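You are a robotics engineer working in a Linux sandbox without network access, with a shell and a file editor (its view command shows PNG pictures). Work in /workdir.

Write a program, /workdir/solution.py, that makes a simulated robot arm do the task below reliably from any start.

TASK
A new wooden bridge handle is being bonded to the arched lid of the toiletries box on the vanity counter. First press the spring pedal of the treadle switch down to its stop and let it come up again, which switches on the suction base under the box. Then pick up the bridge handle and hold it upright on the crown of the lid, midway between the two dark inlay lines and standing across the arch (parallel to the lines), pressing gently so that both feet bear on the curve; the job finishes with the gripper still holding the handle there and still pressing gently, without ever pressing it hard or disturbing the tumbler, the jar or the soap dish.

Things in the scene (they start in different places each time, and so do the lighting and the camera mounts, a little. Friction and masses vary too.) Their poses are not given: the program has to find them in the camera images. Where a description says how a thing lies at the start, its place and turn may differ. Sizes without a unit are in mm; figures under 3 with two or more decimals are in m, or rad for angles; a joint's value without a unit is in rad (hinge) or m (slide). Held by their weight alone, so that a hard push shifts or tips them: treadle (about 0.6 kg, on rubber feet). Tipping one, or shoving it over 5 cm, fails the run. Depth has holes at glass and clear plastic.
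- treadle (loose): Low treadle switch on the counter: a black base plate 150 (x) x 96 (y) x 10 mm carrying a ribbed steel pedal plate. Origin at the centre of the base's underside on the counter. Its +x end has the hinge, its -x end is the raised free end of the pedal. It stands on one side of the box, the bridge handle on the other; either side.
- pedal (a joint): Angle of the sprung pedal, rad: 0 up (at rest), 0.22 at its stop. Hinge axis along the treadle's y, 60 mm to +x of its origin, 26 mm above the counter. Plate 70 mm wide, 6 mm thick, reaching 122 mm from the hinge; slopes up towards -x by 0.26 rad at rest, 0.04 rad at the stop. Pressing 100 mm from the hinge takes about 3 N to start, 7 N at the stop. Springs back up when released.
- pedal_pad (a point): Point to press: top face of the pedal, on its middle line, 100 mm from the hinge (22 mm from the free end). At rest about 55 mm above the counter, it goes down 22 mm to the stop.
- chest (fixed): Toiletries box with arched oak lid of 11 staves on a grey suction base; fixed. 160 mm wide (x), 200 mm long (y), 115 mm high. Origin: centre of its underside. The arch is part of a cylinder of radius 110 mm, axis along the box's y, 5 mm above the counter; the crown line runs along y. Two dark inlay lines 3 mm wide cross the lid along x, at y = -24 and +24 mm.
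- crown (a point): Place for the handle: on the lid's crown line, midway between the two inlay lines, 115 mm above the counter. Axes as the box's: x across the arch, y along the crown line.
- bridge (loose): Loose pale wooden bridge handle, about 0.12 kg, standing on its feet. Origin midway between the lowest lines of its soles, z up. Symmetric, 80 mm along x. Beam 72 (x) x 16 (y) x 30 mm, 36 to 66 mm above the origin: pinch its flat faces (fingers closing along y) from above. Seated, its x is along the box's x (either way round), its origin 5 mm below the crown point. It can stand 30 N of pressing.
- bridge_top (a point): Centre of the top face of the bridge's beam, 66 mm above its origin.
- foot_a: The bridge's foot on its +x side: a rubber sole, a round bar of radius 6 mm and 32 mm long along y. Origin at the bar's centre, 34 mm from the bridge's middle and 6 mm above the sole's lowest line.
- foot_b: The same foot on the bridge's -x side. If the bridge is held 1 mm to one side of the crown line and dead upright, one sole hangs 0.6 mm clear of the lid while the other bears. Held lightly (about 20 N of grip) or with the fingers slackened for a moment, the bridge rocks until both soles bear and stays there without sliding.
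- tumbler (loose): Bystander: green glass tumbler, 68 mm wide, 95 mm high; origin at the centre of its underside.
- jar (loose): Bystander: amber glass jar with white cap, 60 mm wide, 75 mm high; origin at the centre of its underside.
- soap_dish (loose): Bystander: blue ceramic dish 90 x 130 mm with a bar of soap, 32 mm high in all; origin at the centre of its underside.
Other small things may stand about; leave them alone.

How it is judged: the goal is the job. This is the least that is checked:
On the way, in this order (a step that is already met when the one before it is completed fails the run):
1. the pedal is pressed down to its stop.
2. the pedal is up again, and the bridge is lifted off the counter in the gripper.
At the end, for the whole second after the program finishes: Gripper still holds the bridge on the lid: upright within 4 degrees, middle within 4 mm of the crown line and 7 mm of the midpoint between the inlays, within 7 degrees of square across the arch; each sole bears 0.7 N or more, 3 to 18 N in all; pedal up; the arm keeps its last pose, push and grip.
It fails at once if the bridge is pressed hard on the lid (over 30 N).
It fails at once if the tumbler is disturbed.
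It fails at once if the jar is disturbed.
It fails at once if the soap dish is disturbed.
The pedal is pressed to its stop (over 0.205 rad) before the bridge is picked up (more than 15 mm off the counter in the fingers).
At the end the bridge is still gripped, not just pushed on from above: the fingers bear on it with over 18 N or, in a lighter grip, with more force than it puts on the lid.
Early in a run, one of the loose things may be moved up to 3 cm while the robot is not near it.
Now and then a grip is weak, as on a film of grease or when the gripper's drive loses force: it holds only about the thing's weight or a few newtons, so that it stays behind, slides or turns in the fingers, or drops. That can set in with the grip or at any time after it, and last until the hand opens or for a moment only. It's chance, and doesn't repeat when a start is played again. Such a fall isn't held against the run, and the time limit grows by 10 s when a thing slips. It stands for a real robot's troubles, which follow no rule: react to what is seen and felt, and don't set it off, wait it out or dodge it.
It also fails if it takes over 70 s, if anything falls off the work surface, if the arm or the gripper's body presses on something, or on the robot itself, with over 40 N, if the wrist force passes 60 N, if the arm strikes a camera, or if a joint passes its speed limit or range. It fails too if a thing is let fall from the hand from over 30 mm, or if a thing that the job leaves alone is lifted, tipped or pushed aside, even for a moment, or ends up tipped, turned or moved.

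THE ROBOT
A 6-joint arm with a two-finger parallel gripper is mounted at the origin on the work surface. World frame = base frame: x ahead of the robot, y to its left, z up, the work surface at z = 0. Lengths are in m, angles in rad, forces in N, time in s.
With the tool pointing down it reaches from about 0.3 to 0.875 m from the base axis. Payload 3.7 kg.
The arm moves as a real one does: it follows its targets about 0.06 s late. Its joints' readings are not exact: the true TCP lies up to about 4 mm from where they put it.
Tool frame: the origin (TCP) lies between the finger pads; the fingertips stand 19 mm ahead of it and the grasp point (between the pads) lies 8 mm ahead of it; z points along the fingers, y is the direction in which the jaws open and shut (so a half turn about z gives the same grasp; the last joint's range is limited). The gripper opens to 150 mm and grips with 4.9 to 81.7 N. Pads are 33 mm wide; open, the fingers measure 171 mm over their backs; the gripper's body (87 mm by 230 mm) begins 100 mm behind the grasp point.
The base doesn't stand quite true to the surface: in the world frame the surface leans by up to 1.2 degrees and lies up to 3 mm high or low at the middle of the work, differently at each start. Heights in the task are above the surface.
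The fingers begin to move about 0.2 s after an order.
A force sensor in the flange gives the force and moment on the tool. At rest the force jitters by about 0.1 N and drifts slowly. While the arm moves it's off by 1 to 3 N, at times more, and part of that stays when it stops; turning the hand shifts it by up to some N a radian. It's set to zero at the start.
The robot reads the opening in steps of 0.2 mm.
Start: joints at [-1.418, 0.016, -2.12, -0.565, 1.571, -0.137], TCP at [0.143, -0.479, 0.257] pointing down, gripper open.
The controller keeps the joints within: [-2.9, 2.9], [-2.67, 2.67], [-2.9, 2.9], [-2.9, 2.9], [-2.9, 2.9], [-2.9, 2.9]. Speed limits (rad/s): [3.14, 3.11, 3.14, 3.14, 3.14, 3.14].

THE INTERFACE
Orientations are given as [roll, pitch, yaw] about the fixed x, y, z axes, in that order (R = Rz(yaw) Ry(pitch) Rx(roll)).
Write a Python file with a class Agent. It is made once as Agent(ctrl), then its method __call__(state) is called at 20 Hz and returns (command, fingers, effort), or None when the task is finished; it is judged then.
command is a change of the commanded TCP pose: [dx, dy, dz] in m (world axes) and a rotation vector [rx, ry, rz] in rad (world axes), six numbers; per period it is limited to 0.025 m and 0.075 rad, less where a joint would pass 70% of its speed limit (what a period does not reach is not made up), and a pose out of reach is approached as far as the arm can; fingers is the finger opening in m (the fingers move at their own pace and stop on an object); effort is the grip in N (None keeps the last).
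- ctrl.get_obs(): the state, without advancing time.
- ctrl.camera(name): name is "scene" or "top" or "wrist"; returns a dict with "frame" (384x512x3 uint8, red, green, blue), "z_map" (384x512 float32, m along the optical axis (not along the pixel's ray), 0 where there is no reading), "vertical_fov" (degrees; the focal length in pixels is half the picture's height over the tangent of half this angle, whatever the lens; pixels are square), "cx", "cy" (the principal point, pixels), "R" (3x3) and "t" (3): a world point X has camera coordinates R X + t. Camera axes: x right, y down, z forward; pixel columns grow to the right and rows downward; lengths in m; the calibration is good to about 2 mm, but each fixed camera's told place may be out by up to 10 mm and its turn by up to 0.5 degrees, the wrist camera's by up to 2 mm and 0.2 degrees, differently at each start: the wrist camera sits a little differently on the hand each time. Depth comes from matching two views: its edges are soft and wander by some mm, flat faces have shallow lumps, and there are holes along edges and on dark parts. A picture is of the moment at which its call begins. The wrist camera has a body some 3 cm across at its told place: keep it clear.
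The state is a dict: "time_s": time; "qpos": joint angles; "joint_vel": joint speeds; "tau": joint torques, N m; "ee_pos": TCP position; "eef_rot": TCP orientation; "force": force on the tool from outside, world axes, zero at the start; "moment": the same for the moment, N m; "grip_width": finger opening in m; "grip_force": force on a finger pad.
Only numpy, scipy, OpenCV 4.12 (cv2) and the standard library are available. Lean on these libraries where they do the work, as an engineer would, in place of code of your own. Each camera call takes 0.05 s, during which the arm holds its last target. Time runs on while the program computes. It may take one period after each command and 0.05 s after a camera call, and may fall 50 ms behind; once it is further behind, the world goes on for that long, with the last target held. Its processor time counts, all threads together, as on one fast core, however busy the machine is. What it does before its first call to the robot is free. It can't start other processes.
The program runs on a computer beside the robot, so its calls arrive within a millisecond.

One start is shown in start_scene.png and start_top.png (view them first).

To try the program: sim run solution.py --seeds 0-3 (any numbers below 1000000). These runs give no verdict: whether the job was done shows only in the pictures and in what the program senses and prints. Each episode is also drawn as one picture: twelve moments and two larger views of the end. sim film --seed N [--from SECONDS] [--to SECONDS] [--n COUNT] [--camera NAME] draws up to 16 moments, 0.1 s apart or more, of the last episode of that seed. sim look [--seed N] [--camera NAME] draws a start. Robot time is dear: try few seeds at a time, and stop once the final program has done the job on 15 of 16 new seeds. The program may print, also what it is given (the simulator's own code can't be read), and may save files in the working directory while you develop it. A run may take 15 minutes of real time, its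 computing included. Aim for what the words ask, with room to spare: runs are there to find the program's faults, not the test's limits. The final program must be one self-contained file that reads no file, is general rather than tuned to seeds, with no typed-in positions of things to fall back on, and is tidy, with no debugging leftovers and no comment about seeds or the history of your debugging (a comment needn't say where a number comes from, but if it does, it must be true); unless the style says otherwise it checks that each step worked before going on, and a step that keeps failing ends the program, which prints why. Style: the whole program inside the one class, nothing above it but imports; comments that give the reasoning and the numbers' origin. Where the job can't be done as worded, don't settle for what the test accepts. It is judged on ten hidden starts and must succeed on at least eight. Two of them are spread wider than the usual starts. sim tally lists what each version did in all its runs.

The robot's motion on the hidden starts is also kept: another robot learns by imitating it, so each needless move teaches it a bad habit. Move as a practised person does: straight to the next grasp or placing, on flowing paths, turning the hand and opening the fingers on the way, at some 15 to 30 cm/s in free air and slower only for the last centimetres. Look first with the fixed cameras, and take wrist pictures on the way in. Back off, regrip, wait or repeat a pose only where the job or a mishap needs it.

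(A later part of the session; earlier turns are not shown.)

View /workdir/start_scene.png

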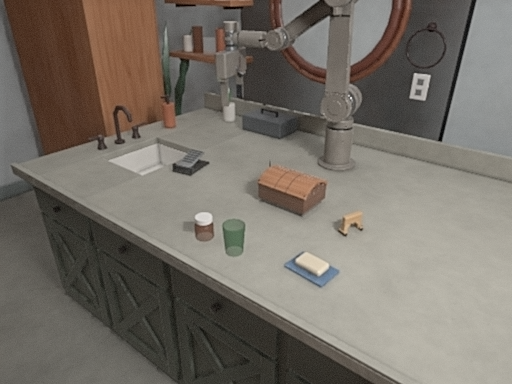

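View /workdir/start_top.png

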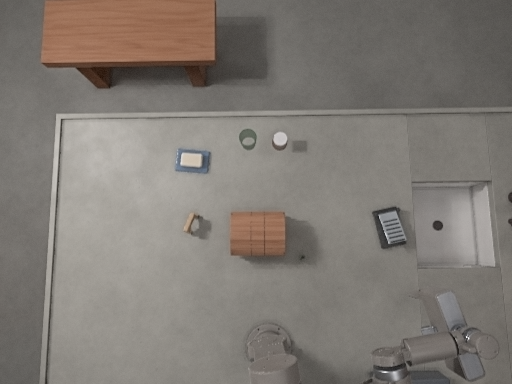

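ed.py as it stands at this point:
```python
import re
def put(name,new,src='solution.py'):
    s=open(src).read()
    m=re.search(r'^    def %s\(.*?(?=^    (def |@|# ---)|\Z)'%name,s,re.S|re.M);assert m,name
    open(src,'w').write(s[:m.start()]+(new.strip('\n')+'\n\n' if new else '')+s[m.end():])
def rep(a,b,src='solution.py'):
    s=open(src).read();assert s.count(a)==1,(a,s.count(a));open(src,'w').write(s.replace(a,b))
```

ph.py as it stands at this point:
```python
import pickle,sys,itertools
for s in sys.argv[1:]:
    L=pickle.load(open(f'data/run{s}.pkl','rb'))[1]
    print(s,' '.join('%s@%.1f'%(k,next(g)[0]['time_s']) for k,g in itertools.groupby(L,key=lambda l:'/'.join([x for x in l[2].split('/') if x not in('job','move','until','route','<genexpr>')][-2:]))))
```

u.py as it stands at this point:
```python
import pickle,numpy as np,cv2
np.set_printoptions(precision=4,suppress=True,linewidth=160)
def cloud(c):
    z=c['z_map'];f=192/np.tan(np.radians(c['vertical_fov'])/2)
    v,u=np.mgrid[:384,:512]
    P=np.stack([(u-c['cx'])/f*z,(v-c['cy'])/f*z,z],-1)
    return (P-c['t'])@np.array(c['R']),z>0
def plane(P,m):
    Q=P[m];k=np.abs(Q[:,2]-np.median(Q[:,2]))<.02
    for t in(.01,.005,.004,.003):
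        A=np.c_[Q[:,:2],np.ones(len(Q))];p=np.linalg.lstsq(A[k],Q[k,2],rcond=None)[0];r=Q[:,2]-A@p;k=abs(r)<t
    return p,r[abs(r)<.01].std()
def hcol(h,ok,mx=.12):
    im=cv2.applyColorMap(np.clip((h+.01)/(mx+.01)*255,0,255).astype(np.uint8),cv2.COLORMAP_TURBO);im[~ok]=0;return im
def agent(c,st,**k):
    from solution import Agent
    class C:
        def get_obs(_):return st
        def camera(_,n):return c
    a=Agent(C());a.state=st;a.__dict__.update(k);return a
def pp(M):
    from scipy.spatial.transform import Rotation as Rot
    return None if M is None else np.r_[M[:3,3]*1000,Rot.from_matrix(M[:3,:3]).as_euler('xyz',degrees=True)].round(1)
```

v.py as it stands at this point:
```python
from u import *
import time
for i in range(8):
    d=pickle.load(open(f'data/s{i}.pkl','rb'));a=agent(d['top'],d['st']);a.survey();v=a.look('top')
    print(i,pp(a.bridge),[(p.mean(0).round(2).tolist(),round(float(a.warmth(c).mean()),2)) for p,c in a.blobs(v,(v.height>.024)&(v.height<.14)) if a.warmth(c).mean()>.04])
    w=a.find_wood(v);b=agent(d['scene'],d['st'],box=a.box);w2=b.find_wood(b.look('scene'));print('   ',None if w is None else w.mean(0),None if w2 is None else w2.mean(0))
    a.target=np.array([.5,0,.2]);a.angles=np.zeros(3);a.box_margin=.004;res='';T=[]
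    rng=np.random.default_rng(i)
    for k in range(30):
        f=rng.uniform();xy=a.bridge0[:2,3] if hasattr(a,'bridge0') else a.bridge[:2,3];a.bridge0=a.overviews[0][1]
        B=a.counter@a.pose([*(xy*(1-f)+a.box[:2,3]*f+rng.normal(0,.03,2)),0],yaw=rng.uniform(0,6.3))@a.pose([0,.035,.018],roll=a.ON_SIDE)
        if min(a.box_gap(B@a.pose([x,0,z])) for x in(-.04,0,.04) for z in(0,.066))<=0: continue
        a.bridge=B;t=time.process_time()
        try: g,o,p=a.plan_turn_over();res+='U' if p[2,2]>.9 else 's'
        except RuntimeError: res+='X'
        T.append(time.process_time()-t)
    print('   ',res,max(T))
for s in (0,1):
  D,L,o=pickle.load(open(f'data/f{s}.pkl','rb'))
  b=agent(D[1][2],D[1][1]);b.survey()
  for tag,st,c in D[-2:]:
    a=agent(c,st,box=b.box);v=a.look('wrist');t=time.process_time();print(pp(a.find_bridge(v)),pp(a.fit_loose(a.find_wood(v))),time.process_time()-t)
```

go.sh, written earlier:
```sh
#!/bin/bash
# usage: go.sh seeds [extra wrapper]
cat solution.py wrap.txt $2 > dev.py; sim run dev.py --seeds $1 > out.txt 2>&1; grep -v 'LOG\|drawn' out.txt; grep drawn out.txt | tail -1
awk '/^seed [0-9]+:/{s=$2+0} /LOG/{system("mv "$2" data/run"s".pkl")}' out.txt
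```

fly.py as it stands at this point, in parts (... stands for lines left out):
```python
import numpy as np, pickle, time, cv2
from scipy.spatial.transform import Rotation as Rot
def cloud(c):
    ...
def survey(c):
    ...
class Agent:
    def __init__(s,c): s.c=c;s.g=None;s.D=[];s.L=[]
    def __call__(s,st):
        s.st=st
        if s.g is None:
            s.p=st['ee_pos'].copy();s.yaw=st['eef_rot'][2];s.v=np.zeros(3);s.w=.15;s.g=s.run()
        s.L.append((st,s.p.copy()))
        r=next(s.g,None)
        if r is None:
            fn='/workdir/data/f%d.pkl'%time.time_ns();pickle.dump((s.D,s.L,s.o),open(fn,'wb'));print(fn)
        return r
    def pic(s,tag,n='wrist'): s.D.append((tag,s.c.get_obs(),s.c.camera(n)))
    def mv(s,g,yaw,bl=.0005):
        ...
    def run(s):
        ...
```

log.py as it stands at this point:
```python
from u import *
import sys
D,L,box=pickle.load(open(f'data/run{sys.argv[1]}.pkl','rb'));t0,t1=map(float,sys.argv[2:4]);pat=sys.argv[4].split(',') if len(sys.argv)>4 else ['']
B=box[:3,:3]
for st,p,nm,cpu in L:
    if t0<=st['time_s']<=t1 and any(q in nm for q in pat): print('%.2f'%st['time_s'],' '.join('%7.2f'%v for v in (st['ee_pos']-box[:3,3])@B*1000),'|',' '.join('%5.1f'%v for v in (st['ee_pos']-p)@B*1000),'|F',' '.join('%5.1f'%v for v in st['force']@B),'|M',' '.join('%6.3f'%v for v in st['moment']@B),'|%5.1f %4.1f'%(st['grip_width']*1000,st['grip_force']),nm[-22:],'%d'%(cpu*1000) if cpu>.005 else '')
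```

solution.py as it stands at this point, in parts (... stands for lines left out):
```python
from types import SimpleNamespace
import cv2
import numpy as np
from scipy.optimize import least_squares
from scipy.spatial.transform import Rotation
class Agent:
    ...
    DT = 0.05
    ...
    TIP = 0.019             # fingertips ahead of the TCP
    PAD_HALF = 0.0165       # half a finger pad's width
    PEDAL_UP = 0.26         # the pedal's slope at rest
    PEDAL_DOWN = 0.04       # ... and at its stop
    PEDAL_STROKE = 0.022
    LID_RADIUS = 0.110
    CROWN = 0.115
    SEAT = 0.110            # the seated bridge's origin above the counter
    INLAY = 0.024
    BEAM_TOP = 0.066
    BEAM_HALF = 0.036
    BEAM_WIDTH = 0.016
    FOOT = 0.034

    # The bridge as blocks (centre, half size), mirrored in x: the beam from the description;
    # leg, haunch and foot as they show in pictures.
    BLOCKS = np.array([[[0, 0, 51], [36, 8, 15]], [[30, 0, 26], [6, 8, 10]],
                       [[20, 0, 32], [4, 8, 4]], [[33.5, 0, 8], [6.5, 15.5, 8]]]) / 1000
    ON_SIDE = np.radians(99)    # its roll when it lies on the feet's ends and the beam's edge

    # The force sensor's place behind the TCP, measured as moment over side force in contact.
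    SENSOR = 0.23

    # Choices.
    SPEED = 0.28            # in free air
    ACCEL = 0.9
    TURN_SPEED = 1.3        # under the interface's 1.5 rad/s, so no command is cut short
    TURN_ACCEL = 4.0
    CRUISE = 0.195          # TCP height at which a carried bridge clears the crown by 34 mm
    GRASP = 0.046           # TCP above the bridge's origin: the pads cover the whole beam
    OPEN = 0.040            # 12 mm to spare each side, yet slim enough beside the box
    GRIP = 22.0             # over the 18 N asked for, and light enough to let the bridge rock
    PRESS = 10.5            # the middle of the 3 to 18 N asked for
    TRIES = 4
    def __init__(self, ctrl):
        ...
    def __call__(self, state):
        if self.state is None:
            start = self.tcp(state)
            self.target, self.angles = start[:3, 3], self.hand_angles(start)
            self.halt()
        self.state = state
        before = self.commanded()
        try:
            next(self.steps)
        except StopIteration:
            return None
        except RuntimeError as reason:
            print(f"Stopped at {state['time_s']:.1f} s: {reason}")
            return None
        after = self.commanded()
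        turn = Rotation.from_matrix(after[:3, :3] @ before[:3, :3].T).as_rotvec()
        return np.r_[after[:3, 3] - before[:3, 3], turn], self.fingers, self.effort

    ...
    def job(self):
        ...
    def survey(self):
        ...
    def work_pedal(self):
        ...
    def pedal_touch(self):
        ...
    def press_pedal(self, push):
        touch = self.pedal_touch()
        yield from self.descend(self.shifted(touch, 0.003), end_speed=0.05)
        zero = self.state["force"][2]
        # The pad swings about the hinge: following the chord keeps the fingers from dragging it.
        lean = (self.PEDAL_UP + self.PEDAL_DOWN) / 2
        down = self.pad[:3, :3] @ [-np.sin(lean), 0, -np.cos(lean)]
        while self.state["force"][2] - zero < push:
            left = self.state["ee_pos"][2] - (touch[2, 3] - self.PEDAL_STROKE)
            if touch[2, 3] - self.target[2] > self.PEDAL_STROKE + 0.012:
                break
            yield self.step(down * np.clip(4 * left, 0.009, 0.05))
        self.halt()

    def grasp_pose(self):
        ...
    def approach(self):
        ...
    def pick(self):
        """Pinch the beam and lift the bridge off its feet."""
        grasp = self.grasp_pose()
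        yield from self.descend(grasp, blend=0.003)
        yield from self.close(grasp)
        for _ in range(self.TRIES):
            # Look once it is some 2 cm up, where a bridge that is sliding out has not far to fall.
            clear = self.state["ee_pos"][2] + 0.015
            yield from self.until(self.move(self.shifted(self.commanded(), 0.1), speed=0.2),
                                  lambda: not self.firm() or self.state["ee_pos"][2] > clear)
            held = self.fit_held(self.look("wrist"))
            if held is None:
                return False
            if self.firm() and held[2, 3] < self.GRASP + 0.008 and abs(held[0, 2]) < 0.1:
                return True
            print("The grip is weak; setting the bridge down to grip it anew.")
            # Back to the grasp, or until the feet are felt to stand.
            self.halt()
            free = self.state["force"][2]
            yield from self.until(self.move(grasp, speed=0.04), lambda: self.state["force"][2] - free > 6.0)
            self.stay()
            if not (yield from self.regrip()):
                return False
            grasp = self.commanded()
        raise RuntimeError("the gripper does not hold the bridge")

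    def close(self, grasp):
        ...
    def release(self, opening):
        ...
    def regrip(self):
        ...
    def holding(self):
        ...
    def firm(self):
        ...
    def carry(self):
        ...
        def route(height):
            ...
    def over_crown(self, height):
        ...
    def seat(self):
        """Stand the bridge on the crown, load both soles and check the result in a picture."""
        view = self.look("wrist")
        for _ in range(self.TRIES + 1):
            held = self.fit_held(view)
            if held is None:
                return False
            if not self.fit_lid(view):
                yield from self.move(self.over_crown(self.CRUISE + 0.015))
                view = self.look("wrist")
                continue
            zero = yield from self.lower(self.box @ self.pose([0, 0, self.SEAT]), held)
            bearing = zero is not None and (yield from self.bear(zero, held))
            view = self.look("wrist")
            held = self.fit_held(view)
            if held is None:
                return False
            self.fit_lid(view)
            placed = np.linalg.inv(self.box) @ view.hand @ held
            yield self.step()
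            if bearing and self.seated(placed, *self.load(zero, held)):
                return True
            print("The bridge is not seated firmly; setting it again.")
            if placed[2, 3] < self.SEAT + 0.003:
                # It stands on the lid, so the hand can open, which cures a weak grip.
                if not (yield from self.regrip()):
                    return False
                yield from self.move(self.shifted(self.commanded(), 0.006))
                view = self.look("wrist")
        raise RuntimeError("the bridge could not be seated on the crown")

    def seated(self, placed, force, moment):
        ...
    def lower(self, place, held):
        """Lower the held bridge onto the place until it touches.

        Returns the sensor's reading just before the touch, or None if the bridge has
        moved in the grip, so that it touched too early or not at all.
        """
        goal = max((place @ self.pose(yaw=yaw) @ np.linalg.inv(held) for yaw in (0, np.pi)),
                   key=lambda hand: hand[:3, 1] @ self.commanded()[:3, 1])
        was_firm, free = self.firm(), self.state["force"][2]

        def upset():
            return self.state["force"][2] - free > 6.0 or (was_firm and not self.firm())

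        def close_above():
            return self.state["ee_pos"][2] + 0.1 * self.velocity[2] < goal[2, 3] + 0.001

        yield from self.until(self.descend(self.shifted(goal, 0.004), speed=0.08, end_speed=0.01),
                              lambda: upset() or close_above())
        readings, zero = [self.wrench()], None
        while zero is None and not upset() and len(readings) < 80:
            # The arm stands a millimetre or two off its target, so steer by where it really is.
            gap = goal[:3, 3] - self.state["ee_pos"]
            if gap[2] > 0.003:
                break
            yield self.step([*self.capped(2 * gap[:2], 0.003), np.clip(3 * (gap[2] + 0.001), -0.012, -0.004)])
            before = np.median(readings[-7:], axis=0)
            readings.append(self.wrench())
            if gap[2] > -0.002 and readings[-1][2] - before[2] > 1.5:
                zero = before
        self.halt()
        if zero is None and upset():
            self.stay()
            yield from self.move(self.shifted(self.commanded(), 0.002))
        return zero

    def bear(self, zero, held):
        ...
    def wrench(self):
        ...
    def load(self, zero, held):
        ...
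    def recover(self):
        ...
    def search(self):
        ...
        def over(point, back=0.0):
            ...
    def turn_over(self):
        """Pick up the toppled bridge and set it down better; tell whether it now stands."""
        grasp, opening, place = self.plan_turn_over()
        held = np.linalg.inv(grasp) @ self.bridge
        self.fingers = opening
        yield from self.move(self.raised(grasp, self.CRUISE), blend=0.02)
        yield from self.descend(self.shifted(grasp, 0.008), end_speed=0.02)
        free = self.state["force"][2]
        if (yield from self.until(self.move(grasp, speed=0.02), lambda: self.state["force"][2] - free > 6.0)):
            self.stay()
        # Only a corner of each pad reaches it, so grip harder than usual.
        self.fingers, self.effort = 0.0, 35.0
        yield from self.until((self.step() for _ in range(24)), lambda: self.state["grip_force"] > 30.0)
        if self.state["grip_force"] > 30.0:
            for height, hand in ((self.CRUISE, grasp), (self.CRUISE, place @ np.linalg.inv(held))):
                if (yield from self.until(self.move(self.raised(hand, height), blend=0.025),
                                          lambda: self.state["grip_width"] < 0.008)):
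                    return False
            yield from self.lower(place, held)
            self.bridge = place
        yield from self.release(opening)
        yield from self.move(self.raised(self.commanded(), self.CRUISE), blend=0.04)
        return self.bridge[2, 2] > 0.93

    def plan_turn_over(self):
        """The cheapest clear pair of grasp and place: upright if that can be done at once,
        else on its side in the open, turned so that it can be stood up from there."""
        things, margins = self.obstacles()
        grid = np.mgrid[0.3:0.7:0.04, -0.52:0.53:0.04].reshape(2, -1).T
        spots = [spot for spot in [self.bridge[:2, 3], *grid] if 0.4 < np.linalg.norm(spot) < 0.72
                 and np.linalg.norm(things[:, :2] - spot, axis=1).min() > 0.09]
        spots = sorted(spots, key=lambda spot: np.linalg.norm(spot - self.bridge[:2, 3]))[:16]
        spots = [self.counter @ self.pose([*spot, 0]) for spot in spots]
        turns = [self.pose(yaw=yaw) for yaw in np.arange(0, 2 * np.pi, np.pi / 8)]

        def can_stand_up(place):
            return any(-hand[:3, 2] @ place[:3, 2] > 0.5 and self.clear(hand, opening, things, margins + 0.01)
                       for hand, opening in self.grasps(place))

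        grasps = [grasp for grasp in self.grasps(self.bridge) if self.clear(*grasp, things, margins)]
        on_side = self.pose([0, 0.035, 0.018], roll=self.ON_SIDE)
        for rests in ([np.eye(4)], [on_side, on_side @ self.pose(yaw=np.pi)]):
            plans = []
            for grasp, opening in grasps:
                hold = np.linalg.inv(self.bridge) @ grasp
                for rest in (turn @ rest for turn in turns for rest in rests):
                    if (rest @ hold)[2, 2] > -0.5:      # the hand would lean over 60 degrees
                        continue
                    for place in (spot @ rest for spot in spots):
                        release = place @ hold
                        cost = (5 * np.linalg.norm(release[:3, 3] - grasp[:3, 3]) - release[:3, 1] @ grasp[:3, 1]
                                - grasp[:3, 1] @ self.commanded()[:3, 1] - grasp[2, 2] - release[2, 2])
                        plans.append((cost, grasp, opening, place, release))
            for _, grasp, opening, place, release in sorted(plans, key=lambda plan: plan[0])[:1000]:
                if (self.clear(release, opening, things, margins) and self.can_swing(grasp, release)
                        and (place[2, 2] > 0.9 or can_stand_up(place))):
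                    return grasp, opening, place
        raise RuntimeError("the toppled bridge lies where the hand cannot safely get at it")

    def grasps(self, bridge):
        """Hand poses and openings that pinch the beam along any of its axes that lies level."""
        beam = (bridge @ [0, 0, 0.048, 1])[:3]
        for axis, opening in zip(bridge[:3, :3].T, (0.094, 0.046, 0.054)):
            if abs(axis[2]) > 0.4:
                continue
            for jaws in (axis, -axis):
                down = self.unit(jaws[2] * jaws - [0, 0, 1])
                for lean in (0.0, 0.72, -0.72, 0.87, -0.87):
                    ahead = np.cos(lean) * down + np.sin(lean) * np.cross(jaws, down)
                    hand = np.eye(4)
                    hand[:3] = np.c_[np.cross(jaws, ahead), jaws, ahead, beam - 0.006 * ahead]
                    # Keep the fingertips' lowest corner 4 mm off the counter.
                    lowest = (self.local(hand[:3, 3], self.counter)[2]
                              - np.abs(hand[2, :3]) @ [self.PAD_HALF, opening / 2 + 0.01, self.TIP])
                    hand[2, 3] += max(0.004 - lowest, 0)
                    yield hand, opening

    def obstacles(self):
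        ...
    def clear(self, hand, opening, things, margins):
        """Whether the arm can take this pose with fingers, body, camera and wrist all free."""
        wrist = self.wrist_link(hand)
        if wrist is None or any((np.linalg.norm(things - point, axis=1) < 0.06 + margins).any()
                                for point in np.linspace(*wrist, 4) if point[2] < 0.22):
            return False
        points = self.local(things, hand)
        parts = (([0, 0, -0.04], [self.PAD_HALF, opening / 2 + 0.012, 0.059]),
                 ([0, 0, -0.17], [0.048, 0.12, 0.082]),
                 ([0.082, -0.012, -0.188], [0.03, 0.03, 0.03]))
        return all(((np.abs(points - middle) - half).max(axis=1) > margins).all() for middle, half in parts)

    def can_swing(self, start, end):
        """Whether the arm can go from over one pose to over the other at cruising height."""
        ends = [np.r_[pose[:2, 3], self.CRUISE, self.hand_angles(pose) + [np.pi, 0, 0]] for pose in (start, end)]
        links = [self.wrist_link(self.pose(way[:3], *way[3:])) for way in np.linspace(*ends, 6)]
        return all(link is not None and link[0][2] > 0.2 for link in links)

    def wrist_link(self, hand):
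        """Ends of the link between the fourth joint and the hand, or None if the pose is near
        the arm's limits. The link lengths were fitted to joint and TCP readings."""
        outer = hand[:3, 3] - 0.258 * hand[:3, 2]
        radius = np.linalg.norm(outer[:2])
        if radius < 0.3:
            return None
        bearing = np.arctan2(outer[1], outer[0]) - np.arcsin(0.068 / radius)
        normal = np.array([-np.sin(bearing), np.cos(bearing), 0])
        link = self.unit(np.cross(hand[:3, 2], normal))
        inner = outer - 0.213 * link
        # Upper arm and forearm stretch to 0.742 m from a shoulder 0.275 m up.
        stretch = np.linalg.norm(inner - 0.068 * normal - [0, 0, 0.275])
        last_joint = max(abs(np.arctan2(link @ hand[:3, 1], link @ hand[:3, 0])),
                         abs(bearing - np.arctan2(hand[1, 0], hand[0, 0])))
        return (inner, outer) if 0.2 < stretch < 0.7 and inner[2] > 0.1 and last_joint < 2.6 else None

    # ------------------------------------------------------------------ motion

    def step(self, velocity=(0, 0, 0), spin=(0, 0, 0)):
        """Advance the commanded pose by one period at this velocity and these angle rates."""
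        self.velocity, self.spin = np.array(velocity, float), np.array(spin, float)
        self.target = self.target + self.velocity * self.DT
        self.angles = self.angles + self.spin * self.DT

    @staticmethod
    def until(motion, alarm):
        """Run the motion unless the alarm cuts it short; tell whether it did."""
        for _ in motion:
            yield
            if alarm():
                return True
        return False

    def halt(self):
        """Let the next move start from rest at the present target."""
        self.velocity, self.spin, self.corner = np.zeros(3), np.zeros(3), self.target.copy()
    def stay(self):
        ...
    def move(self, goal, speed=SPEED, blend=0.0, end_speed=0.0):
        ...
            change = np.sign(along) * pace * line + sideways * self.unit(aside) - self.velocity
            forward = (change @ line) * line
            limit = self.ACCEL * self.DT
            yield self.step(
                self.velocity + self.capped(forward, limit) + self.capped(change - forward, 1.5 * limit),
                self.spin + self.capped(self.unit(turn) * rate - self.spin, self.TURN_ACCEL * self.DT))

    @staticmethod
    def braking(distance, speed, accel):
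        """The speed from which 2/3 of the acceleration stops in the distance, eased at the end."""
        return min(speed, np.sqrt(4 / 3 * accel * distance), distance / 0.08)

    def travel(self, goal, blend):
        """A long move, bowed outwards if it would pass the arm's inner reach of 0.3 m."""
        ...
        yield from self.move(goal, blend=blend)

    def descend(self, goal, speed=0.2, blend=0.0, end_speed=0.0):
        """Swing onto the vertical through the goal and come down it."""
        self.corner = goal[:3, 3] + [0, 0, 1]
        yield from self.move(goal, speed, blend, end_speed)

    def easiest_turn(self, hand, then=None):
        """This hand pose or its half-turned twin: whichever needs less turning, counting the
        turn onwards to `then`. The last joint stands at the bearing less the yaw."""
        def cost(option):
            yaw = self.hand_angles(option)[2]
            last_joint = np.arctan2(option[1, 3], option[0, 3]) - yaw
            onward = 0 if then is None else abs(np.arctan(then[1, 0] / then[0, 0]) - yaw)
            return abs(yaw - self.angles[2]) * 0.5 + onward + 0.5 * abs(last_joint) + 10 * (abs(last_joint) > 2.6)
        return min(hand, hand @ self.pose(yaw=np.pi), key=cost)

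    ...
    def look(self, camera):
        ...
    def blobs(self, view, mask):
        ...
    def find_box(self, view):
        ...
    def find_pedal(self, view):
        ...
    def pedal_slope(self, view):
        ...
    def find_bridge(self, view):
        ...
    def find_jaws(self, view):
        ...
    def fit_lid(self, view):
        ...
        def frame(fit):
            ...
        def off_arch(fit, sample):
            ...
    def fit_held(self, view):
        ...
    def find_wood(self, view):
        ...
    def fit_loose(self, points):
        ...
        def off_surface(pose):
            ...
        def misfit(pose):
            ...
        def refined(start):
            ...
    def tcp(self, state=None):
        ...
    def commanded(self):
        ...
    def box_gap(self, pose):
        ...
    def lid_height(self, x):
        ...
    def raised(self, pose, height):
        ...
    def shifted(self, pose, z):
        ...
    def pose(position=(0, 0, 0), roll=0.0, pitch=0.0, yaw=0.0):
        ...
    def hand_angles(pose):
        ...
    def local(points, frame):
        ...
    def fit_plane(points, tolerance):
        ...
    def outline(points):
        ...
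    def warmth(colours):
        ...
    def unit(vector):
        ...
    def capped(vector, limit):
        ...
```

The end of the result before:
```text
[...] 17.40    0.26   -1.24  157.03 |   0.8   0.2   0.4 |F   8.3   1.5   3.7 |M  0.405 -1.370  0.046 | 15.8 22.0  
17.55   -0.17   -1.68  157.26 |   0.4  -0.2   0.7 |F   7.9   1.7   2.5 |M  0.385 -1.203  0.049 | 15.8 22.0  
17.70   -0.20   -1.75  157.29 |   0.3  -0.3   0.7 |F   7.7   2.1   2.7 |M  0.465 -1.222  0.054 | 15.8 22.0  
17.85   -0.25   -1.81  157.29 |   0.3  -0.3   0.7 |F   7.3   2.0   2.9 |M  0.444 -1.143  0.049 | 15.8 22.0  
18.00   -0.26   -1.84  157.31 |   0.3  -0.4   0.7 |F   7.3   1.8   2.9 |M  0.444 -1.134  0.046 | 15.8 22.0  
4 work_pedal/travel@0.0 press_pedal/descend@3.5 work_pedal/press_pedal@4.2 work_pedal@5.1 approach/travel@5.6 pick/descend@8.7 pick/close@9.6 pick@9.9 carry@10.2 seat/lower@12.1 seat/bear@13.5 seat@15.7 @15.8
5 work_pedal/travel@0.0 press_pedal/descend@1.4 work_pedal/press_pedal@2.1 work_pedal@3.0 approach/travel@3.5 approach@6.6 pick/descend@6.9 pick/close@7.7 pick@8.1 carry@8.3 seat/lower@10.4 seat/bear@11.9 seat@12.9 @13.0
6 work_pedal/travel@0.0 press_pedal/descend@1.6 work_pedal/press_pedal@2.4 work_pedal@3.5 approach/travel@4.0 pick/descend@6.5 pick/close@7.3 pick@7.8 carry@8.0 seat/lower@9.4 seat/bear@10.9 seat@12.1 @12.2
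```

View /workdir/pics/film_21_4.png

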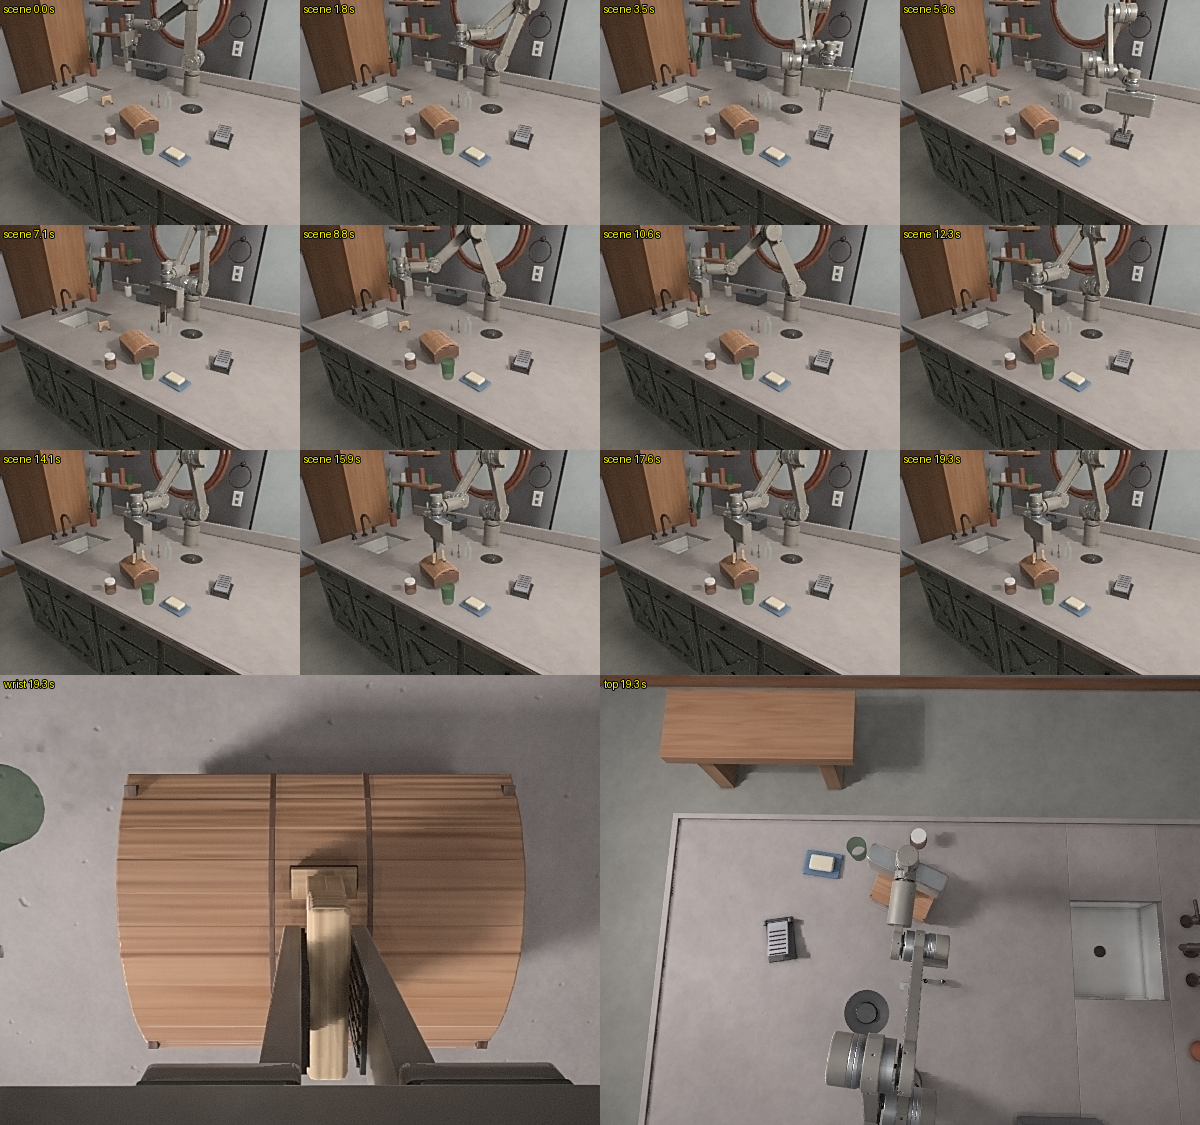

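```bash
cd /workdir; python3 - <<'E'
from ed import *
rep("self.shifted(self.commanded(), 0.006))","self.shifted(self.commanded(), 0.008))")
E
cat > mk.sh <<'E'
#!/bin/bash
# mk.sh phase delay duration width
cat > fault.txt <<X
    t0=None
    def $1(s,*a):
        if s.t0 is None: s.t0=s.state['time_s']+$2
        return (yield from super().$1(*a))
    def search(s):
        b=yield from super().search(); print('  found %.1f'%s.state['time_s'],b[:3,3].round(3),'up',b[2,:3].round(2),'gap %.3f'%s.box_gap(b)); return b
    def plan_turn_over(s):
        g,o,p=super().plan_turn_over(); print('  plan',np.degrees(s.hand_angles(g)).round(),o,p[:3,3].round(3),p[2,:3].round(2)); return g,o,p
Logged=Agent
class Agent(Logged):
    def __call__(s,st):
        r=super().__call__(st)
        if r and s.t0 is not None and s.t0<=st['time_s']<s.t0+$3: return r[0],max($4,r[1]),r[2]
        return r
X
E
chmod +x mk.sh; ./mk.sh carry 0.4 0.5 0.018; ./go.sh 10-13 fault.txt; python3 ph.py 10 11 12 13
```

```text
seed 10: stopped at 16.57 s: the arm or the gripper's body pressed on something with over 40 N (arm forearm on chest_c3) (16.57 s, 0.4 s of it while the program computed)
  peaks (forces smoothed over 0.04 s; joint_speed as a share of its limit): {'wrist_N': 17.2, 'joint_speed': 0.7}
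  printed:
    The grip weakened on the way.
    The bridge has got out of the grip.
      found 11.7 [ 0.598 -0.266  0.019] up [ 0.02  0.99 -0.14] gap 0.070
    The bridge has toppled; standing it up.
      plan [ -8.   0. -32.] 0.054 [ 0.595 -0.345  0.019] [ 0.01  0.99 -0.16]
seed 11: ran (32.75 s, 0.3 s of it while the program computed)
  peaks (forces smoothed over 0.04 s; joint_speed as a share of its limit): {'wrist_N': 18.37, 'joint_speed': 0.7}
  printed:
    The grip weakened on the way.
    The bridge has got out of the grip.
      found 11.2 [0.516 0.362 0.015] up [-0.01  0.99 -0.15] gap 0.263
    The bridge has toppled; standing it up.
      plan [  0. -41. -93.] 0.094 [ 0.5    0.44  -0.003] [-0.01  0.01  1.  ]
    The bridge is not seated firmly; setting it again.
    Done: +0.3 mm across, +2.3 mm along, tilt 2.0 deg, turn -1.7 deg, soles 5.7 N and 5.1 N.
seed 12: stopped at 13.69 s: the force at the wrist passed 60 N (13.69 s, 0.33 s of it while the program computed)
  peaks (forces smoothed over 0.04 s; joint_speed as a share of its limit): {'wrist_N': 63.63, 'joint_speed': 0.57}
  printed:
    The grip weakened on the way.
    The bridge has got out of the grip.
      found 11.4 [ 0.565 -0.192  0.05 ] up [-1.   -0.01 -0.07] gap 0.023
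    The bridge has toppled; standing it up.
      plan [  5. -41.  57.] 0.054 [ 0.515 -0.335  0.027] [-0.01 -0.99 -0.14]
seed 13: stopped at 14.37 s: the force at the wrist passed 60 N (14.37 s, 0.41 s of it while the program computed)
  peaks (forces smoothed over 0.04 s; joint_speed as a share of its limit): {'wrist_N': 61.49, 'joint_speed': 0.51}
  printed:
    The grip weakened on the way.
    The bridge has got out of the grip.
      found 12.0 [ 0.81  -0.328  0.041] up [-1.   -0.   -0.07] gap 0.256
    The bridge has toppled; standing it up.
      plan [ -6. -50.  44.] 0.054 [ 0.54  -0.475  0.02 ] [ 0.01  0.99 -0.15]
4 run
seed 13 drawn, picture: /workdir/pics/film_25_13.png
Traceback (most recent call last):
  File "/workdir/ph.py", line 3, in <module>
    L=pickle.load(open(f'data/run{s}.pkl','rb'))[1]
                  ~~~~^^^^^^^^^^^^^^^^^^^^^^^^^
FileNotFoundError: [Errno 2] No such file or directory: 'data/run10.pkl'
```

```bash
cd /workdir; sim film --seed 10 --from 11.5 --to 16.6 --n 12; sim film --seed 12 --from 11 --to 13.7 --n 8 --camera wrist;  sim film --seed 13 --from 11.8 --to 14.4 --n 8 --camera wrist; python3 ph.py 11
```

View /workdir/pics/film_25_13.png

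View /workdir/pics/film_25_10.png

```text
picture: /workdir/pics/part_0_10.png
picture: /workdir/pics/part_1_12.png
picture: /workdir/pics/part_2_13.png
11 work_pedal/travel@0.0 press_pedal/descend@1.3 work_pedal/press_pedal@2.0 work_pedal@3.0 approach/travel@3.6 approach@6.5 pick/descend@6.8 pick/close@7.6 pick@8.0 carry/carry@8.2 search/travel@9.4 recover/turn_over@11.2 turn_over/descend@12.8 recover/turn_over@13.8 turn_over/lower@16.8 turn_over/release@19.6 recover/turn_over@19.9 approach/travel@20.5 pick/descend@22.1 pick/close@22.9 pick@23.4 carry/carry@23.6 seat/lower@25.7 seat/bear@27.2 seat@28.0 regrip/release@28.1 seat/regrip@28.4 regrip/close@28.6 seat@29.0 seat/lower@29.2 seat/bear@30.1 seat@31.4 @31.4
```

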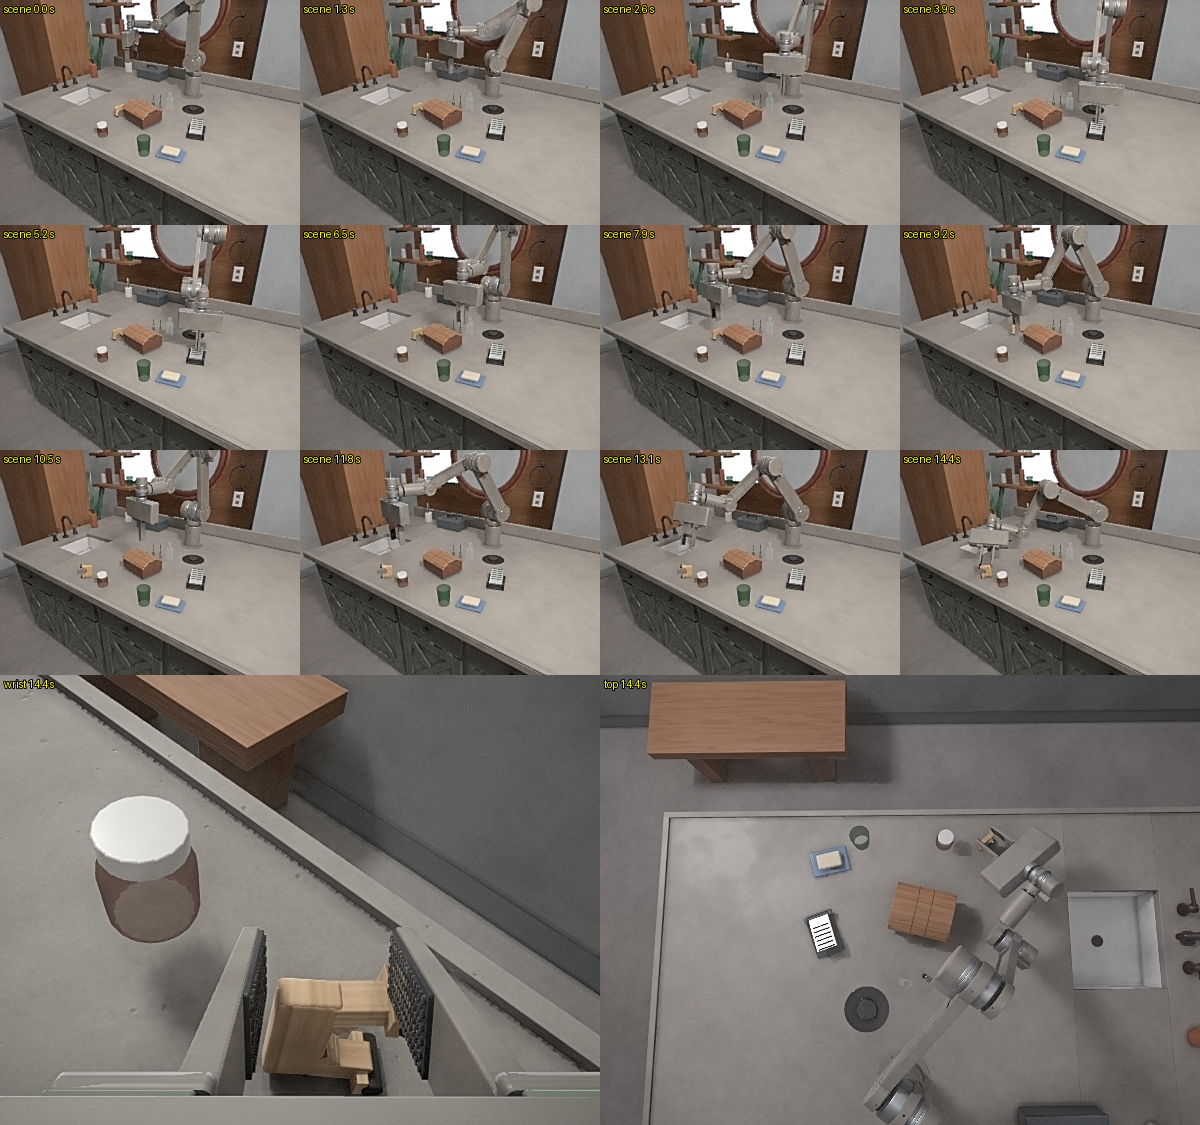

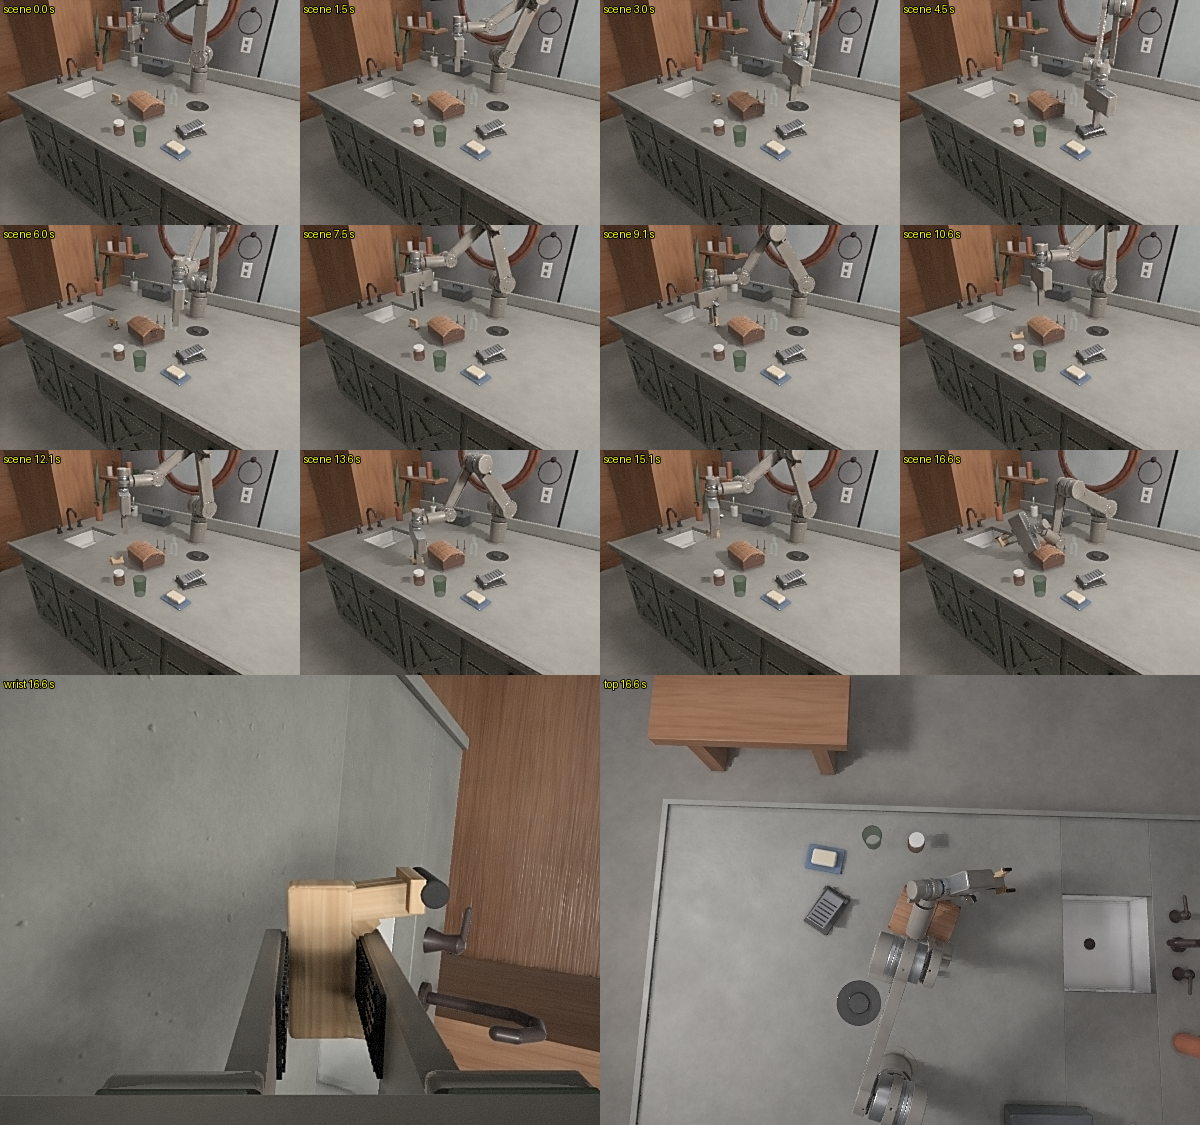

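```bash
cd /workdir; cat > e5.py <<'E'
from ed import *
rep("key=lambda hand: hand[:3, 1] @ self.commanded()[:3, 1])","key=lambda hand: np.trace(hand[:3, :3].T @ self.commanded()[:3, :3]))")
rep("    ON_SIDE = np.radians(99)    # its roll when it lies on the feet's ends and the beam's edge\n",
"    ON_SIDE = np.radians(99)    # its roll when it lies on the feet's ends and the beam's edge\n    ON_END = np.radians(94)     # its pitch when it rests on one foot and the beam's corner\n")
rep('''        on_side = self.pose([0, 0.035, 0.018], roll=self.ON_SIDE)
        for rests in ([np.eye(4)], [on_side, on_side @ self.pose(yaw=np.pi)]):
''','''        lying = [rest @ self.pose(yaw=yaw) for yaw in (0, np.pi)
                 for rest in (self.pose([0, 0.035, 0.018], roll=self.ON_SIDE),
                              self.pose([-0.035, 0, 0.0404], pitch=self.ON_END))]
        for rests in ([np.eye(4)], lying):
''')
rep("else on its side in the open","else lying in the open")
rep('''        for axis, opening in zip(bridge[:3, :3].T, (0.094, 0.046, 0.054)):
            if abs(axis[2]) > 0.4:
                continue
''','''        along, across, up = bridge[:3, :3].T
        leans = (0.0, 0.72, -0.72, 0.87, -0.87)     # about half of the turn that stands it up
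        # The openings pass the feet by 7 mm a side. A finger fits into the arch only
        # straight down, and only while the bridge lies on its side.
        for axis, opening, tilts in ((along, 0.094, leans), (across, 0.046, leans),
                                     (up, 0.054, (0.0,) if abs(across[2]) > 0.95 else ())):
            if abs(axis[2]) > 0.3:
                continue
''')
rep("for lean in (0.0, 0.72, -0.72, 0.87, -0.87):","for lean in tilts:")
put('wrist_link','''
    def wrist_link(self, hand):
        """Ends of the link between the fourth joint and the hand; None near the arm's limits."""
        joints, inner, outer = self.arm(hand)
        # The elbow stays bent, and the last joint must not get to its angle by wrapping round.
        unwrapped = joints[0] - np.arctan2(hand[1, 0], hand[0, 0])
        easy = (np.abs([*joints, unwrapped]).max() < 2.65 and joints[2] < -0.65
                and np.linalg.norm(outer[:2]) > 0.3 and inner[2] > 0.1)
        return (inner, outer) if easy else None
''')
put('step','''
    def step(self, velocity=(0, 0, 0), spin=(0, 0, 0)):
        """Advance the commanded pose by one period at this velocity and these angle rates."""
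        velocity, spin = np.array(velocity, float), np.array(spin, float)
        # The controller cuts a command short at joint speeds of 2.18 rad/s, and the target kept
        # here would no longer be its own: so slow down first.
        ahead = self.pose(self.target + velocity * self.DT, *(self.angles + spin * self.DT + [np.pi, 0, 0]))
        fastest = np.abs(self.arm(ahead)[0] - self.arm(self.commanded())[0]).max() / self.DT
        share = 1.8 / max(fastest, 1.8)
        self.velocity, self.spin = share * velocity, share * spin
        self.target = self.target + self.velocity * self.DT
        self.angles = self.angles + self.spin * self.DT
''')
rep('''    @staticmethod
    def pose(''','''    @classmethod
    def arm(cls, hand):
        """Joint angles for a hand pose, and where the fourth and sixth joints then are.
        The link lengths were fitted to the robot's joint and TCP readings."""
        shoulder, upper, fore, offset, wrist, tool = 0.2746, 0.4156, 0.3268, 0.0682, 0.2126, 0.2578
        outer = hand[:3, 3] - tool * hand[:3, 2]
        bearing = np.arctan2(outer[1], outer[0]) - np.arcsin(offset / max(np.linalg.norm(outer[:2]), offset))
        forward = np.array([np.cos(bearing), np.sin(bearing), 0])
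        normal = np.array([-forward[1], forward[0], 0])
        link = cls.unit(np.cross(hand[:3, 2], normal))
        inner = outer - wrist * link
        out, up = inner @ forward, inner[2] - shoulder
        elbow = np.arccos(np.clip((out ** 2 + up ** 2 - upper ** 2 - fore ** 2) / (2 * upper * fore), -1, 1))
        lean = np.arctan2(out, up) - np.arctan2(fore * np.sin(elbow), upper + fore * np.cos(elbow))
        joints = [bearing, lean, -elbow, np.arctan2(link @ forward, link[2]) - lean - elbow,
                  np.arccos(hand[:3, 2] @ normal), np.arctan2(-link @ hand[:3, 1], link @ hand[:3, 0])]
        return np.array(joints), inner, outer

    @staticmethod
    def pose(''')
rep('''        yield from self.descend(self.shifted(grasp, 0.008), end_speed=0.02)
        free = self.state["force"][2]
        if (yield from self.until(self.move(grasp, speed=0.02), lambda: self.state["force"][2] - free > 6.0)):
            self.stay()
''','''        yield from self.descend(self.shifted(grasp, 0.025), end_speed=0.03)
        yield from self.feel_down(grasp)
''')
rep('''            # Back to the grasp, or until the feet are felt to stand.
            self.halt()
            free = self.state["force"][2]
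            yield from self.until(self.move(grasp, speed=0.04), lambda: self.state["force"][2] - free > 6.0)
            self.stay()
''','''            self.halt()
            yield from self.feel_down(self.shifted(grasp, max(held[2, 3] - self.GRASP, 0)))
''')
rep('''    def easiest_turn(''','''    def feel_down(self, goal):
        """Go down slowly to the goal, or only until something is felt to bear."""
        free = self.state["force"][2]
        if (yield from self.until(self.move(goal, speed=0.03), lambda: self.state["force"][2] - free > 6.0)):
            self.stay()

    def easiest_turn(''')
E
python3 e5.py
python3 - <<'E'
from ed import *
rep("s.D=[]; s.L=[]","s.D=[]; s.L=[]; s.fn='/workdir/data/r%d.pkl'%time.time_ns(); s.f=open(s.fn,'wb'); print('LOG',s.fn,flush=True)",'wrap.txt')
s=open('wrap.txt').read();i=s.index("        if r is None:\n")
open('wrap.txt','w').write(s[:i]+"        pickle.dump((s.D,s.L,s.box),s.f); s.f.flush(); s.D=[]; s.L=[]\n        return r\n")
open('u.py','a').write('''
def load(s):
    f=open(f'data/run{s}.pkl','rb');D=[];L=[]
    while True:
        try: d,l,b=pickle.load(f)
        except EOFError: return D,L,b
        D+=d;L+=l
''')
rep("pickle.load(open(f'data/run{sys.argv[1]}.pkl','rb'))","load(sys.argv[1])",'log.py')
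rep("pickle.load(open(f'data/run{s}.pkl','rb'))","__import__('u').load(s)",'ph.py')
from u import *
from solution import Agent
L=load(11)[1]
print(np.max([abs(Agent.arm(Agent.pose(l[0]['ee_pos'],*l[0]['eef_rot']))[0]-l[0]['qpos']) for l in L],0))
for l in L:
    if abs(l[0]['joint_vel']).max()>1.9: print(l[0]['time_s'],l[0]['joint_vel'],l[2])
E
```

```text
[0.     0.0002 0.0004 0.0003 1.8765 0.0001]
20.7 [ 0.148  -0.8449  0.2983  1.9695 -0.2099 -0.9063] recover/approach/travel/move
20.75 [ 0.1337 -0.8477  0.3999  2.1816 -0.2684 -1.107 ] recover/approach/travel/move
20.8 [ 0.1127 -0.7701  0.4867  2.195  -0.3251 -1.1615] recover/approach/travel/move
20.85 [ 0.1133 -0.6659  0.5749  2.2016 -0.396  -1.1937] recover/approach/travel/move
20.9 [ 0.131  -0.5744  0.6705  2.2019 -0.4775 -1.2169] recover/approach/travel/move
20.95 [ 0.1646 -0.4858  0.7718  2.2034 -0.5628 -1.247 ] recover/approach/travel/move
21.0 [ 0.195  -0.3976  0.8698  2.1497 -0.6527 -1.2557] recover/approach/travel/move
21.05 [ 0.2222 -0.2935  0.9162  1.9664 -0.7056 -1.1949] recover/approach/travel/move
```

```bash
cd /workdir; sed -i 's/np.arccos(hand\[:3, 2\] @ normal)/np.arccos(-hand[:3, 2] @ normal)/' solution.py; ./go.sh 10-13 fault.txt; python3 ph.py 10 11 12 13
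```

```text
seed 10: ran (38.57 s, 0.67 s of it while the program computed)
  peaks (forces smoothed over 0.04 s; joint_speed as a share of its limit): {'wrist_N': 17.2, 'joint_speed': 0.57}
  printed:
    The grip weakened on the way.
    The bridge has got out of the grip.
      found 11.7 [ 0.598 -0.266  0.019] up [ 0.02  0.99 -0.14] gap 0.070
    The bridge has toppled; standing it up.
      plan [ -8.   0. -32.] 0.054 [ 0.595 -0.345  0.019] [ 0.01  0.99 -0.16]
      found 20.5 [ 0.595 -0.346  0.019] up [-0.02 -0.99 -0.15] gap 0.141
    The bridge has toppled; standing it up.
      plan [  -1.  -41. -134.] 0.094 [ 0.66  -0.28   0.002] [-0.01 -0.    1.  ]
    Done: -0.3 mm across, -0.4 mm along, tilt 0.2 deg, turn +0.1 deg, soles 4.6 N and 5.9 N.
seed 11: ran (30.21 s, 0.31 s of it while the program computed)
  peaks (forces smoothed over 0.04 s; joint_speed as a share of its limit): {'wrist_N': 18.37, 'joint_speed': 0.58}
  printed:
    The grip weakened on the way.
    The bridge has got out of the grip.
      found 11.2 [0.516 0.362 0.015] up [-0.01  0.99 -0.15] gap 0.263
    The bridge has toppled; standing it up.
      plan [  0. -41. -93.] 0.094 [ 0.5    0.44  -0.003] [-0.01  0.01  1.  ]
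    Done: +0.1 mm across, -1.4 mm along, tilt 0.1 deg, turn -0.0 deg, soles 4.1 N and 5.6 N.
seed 12: ran (13.04 s, 0.29 s of it while the program computed)
  peaks (forces smoothed over 0.04 s; joint_speed as a share of its limit): {'wrist_N': 17.71, 'joint_speed': 0.57}
  printed:
    The grip weakened on the way.
    The bridge has got out of the grip.
      found 11.4 [ 0.565 -0.191  0.05 ] up [-1.   -0.   -0.07] gap 0.022
    The bridge has toppled; standing it up.
    Stopped at 11.4 s: the toppled bridge lies where the hand cannot safely get at it
seed 13: ran (38.09 s, 0.64 s of it while the program computed)
  peaks (forces smoothed over 0.04 s; joint_speed as a share of its limit): {'wrist_N': 20.15, 'joint_speed': 0.57}
  printed:
    The grip weakened on the way.
    The bridge has got out of the grip.
      found 12.0 [ 0.81  -0.328  0.041] up [-1.   -0.   -0.07] gap 0.256
    The bridge has toppled; standing it up.
      plan [  0.   0. -51.] 0.046 [ 0.62  -0.395  0.042] [-1.    0.01 -0.07]
      found 21.2 [ 0.62  -0.392  0.042] up [-1.    0.03 -0.08] gap 0.208
    The bridge has toppled; standing it up.
      plan [ -2. -41. -88.] 0.046 [ 0.62  -0.32   0.002] [0.   0.01 1.  ]
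    Done: +0.3 mm across, -0.6 mm along, tilt 0.1 deg, turn -0.0 deg, soles 4.3 N and 5.2 N.
4 run
seed 13 drawn, picture: /workdir/pics/film_29_13.png
10 work_pedal/travel@0.0 press_pedal/descend@3.1 work_pedal/press_pedal@3.8 work_pedal@4.8 approach/travel@5.3 pick/descend@7.6 pick/close@8.4 pick@8.8 carry/carry@9.1 search/travel@10.3 recover/turn_over@11.7 turn_over/descend@12.3 turn_over/feel_down@13.2 recover/turn_over@14.1 turn_over/lower@15.6 turn_over/release@18.7 recover/turn_over@19.1 search/travel@19.7 recover/turn_over@20.5 turn_over/descend@22.3 turn_over/feel_down@23.1 recover/turn_over@24.0 turn_over/lower@26.6 turn_over/release@29.0 recover/turn_over@29.4 approach/travel@29.9 pick/descend@31.5 pick/close@32.4 pick@32.8 carry/carry@33.0 seat/lower@34.3 seat/bear@35.8 seat@37.2 @37.3
11 work_pedal/travel@0.0 press_pedal/descend@1.3 work_pedal/press_pedal@2.0 work_pedal@3.0 approach/travel@3.6 approach@6.5 pick/descend@6.8 pick/close@7.6 pick@8.0 carry/carry@8.2 search/travel@9.4 recover/turn_over@11.2 turn_over/descend@12.8 turn_over/feel_down@13.7 recover/turn_over@14.6 turn_over/lower@17.1 turn_over/release@19.9 recover/turn_over@20.3 approach/travel@20.9 pick/descend@22.5 pick/close@23.4 pick@23.8 carry/carry@24.1 seat/lower@26.2 seat/bear@27.8 seat@28.8 @28.9
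12 work_pedal/travel@0.0 press_pedal/descend@3.1 work_pedal/press_pedal@3.8 work_pedal@5.1 approach/travel@5.7 pick/descend@7.5 pick/close@8.3 pick@8.7 carry/carry@8.9 search/travel@10.1 @11.4
13 work_pedal/travel@0.0 press_pedal/descend@3.0 work_pedal/press_pedal@3.8 work_pedal@4.9 approach/travel@5.5 pick/descend@7.5 pick/close@8.4 pick@8.8 carry/carry@9.1 search/travel@10.3 recover/turn_over@12.0 turn_over/descend@13.0 turn_over/feel_down@13.8 recover/turn_over@14.7 turn_over/lower@16.5 turn_over/release@19.5 recover/turn_over@19.9 search/travel@20.5 recover/turn_over@21.2 turn_over/descend@22.2 turn_over/feel_down@23.0 recover/turn_over@23.9 turn_over/lower@26.4 turn_over/release@29.0 recover/turn_over@29.4 approach/travel@29.9 pick/descend@30.8 pick/close@31.7 pick@32.1 carry/carry@32.3 seat/lower@33.8 seat/bear@35.3 seat@36.7 @36.8
```

```bash
cd /workdir; cat > v.py <<'E'
from u import *
D,L,b=load(12);cv2.imwrite('a.png',D[-1][3]['frame'][:,:,::-1]);print(pp(b))
E
python3 v.py
```

View /workdir/a.png

```text
[590.7 -70.9   7.8  -0.1  -1.1 -18.8]
```

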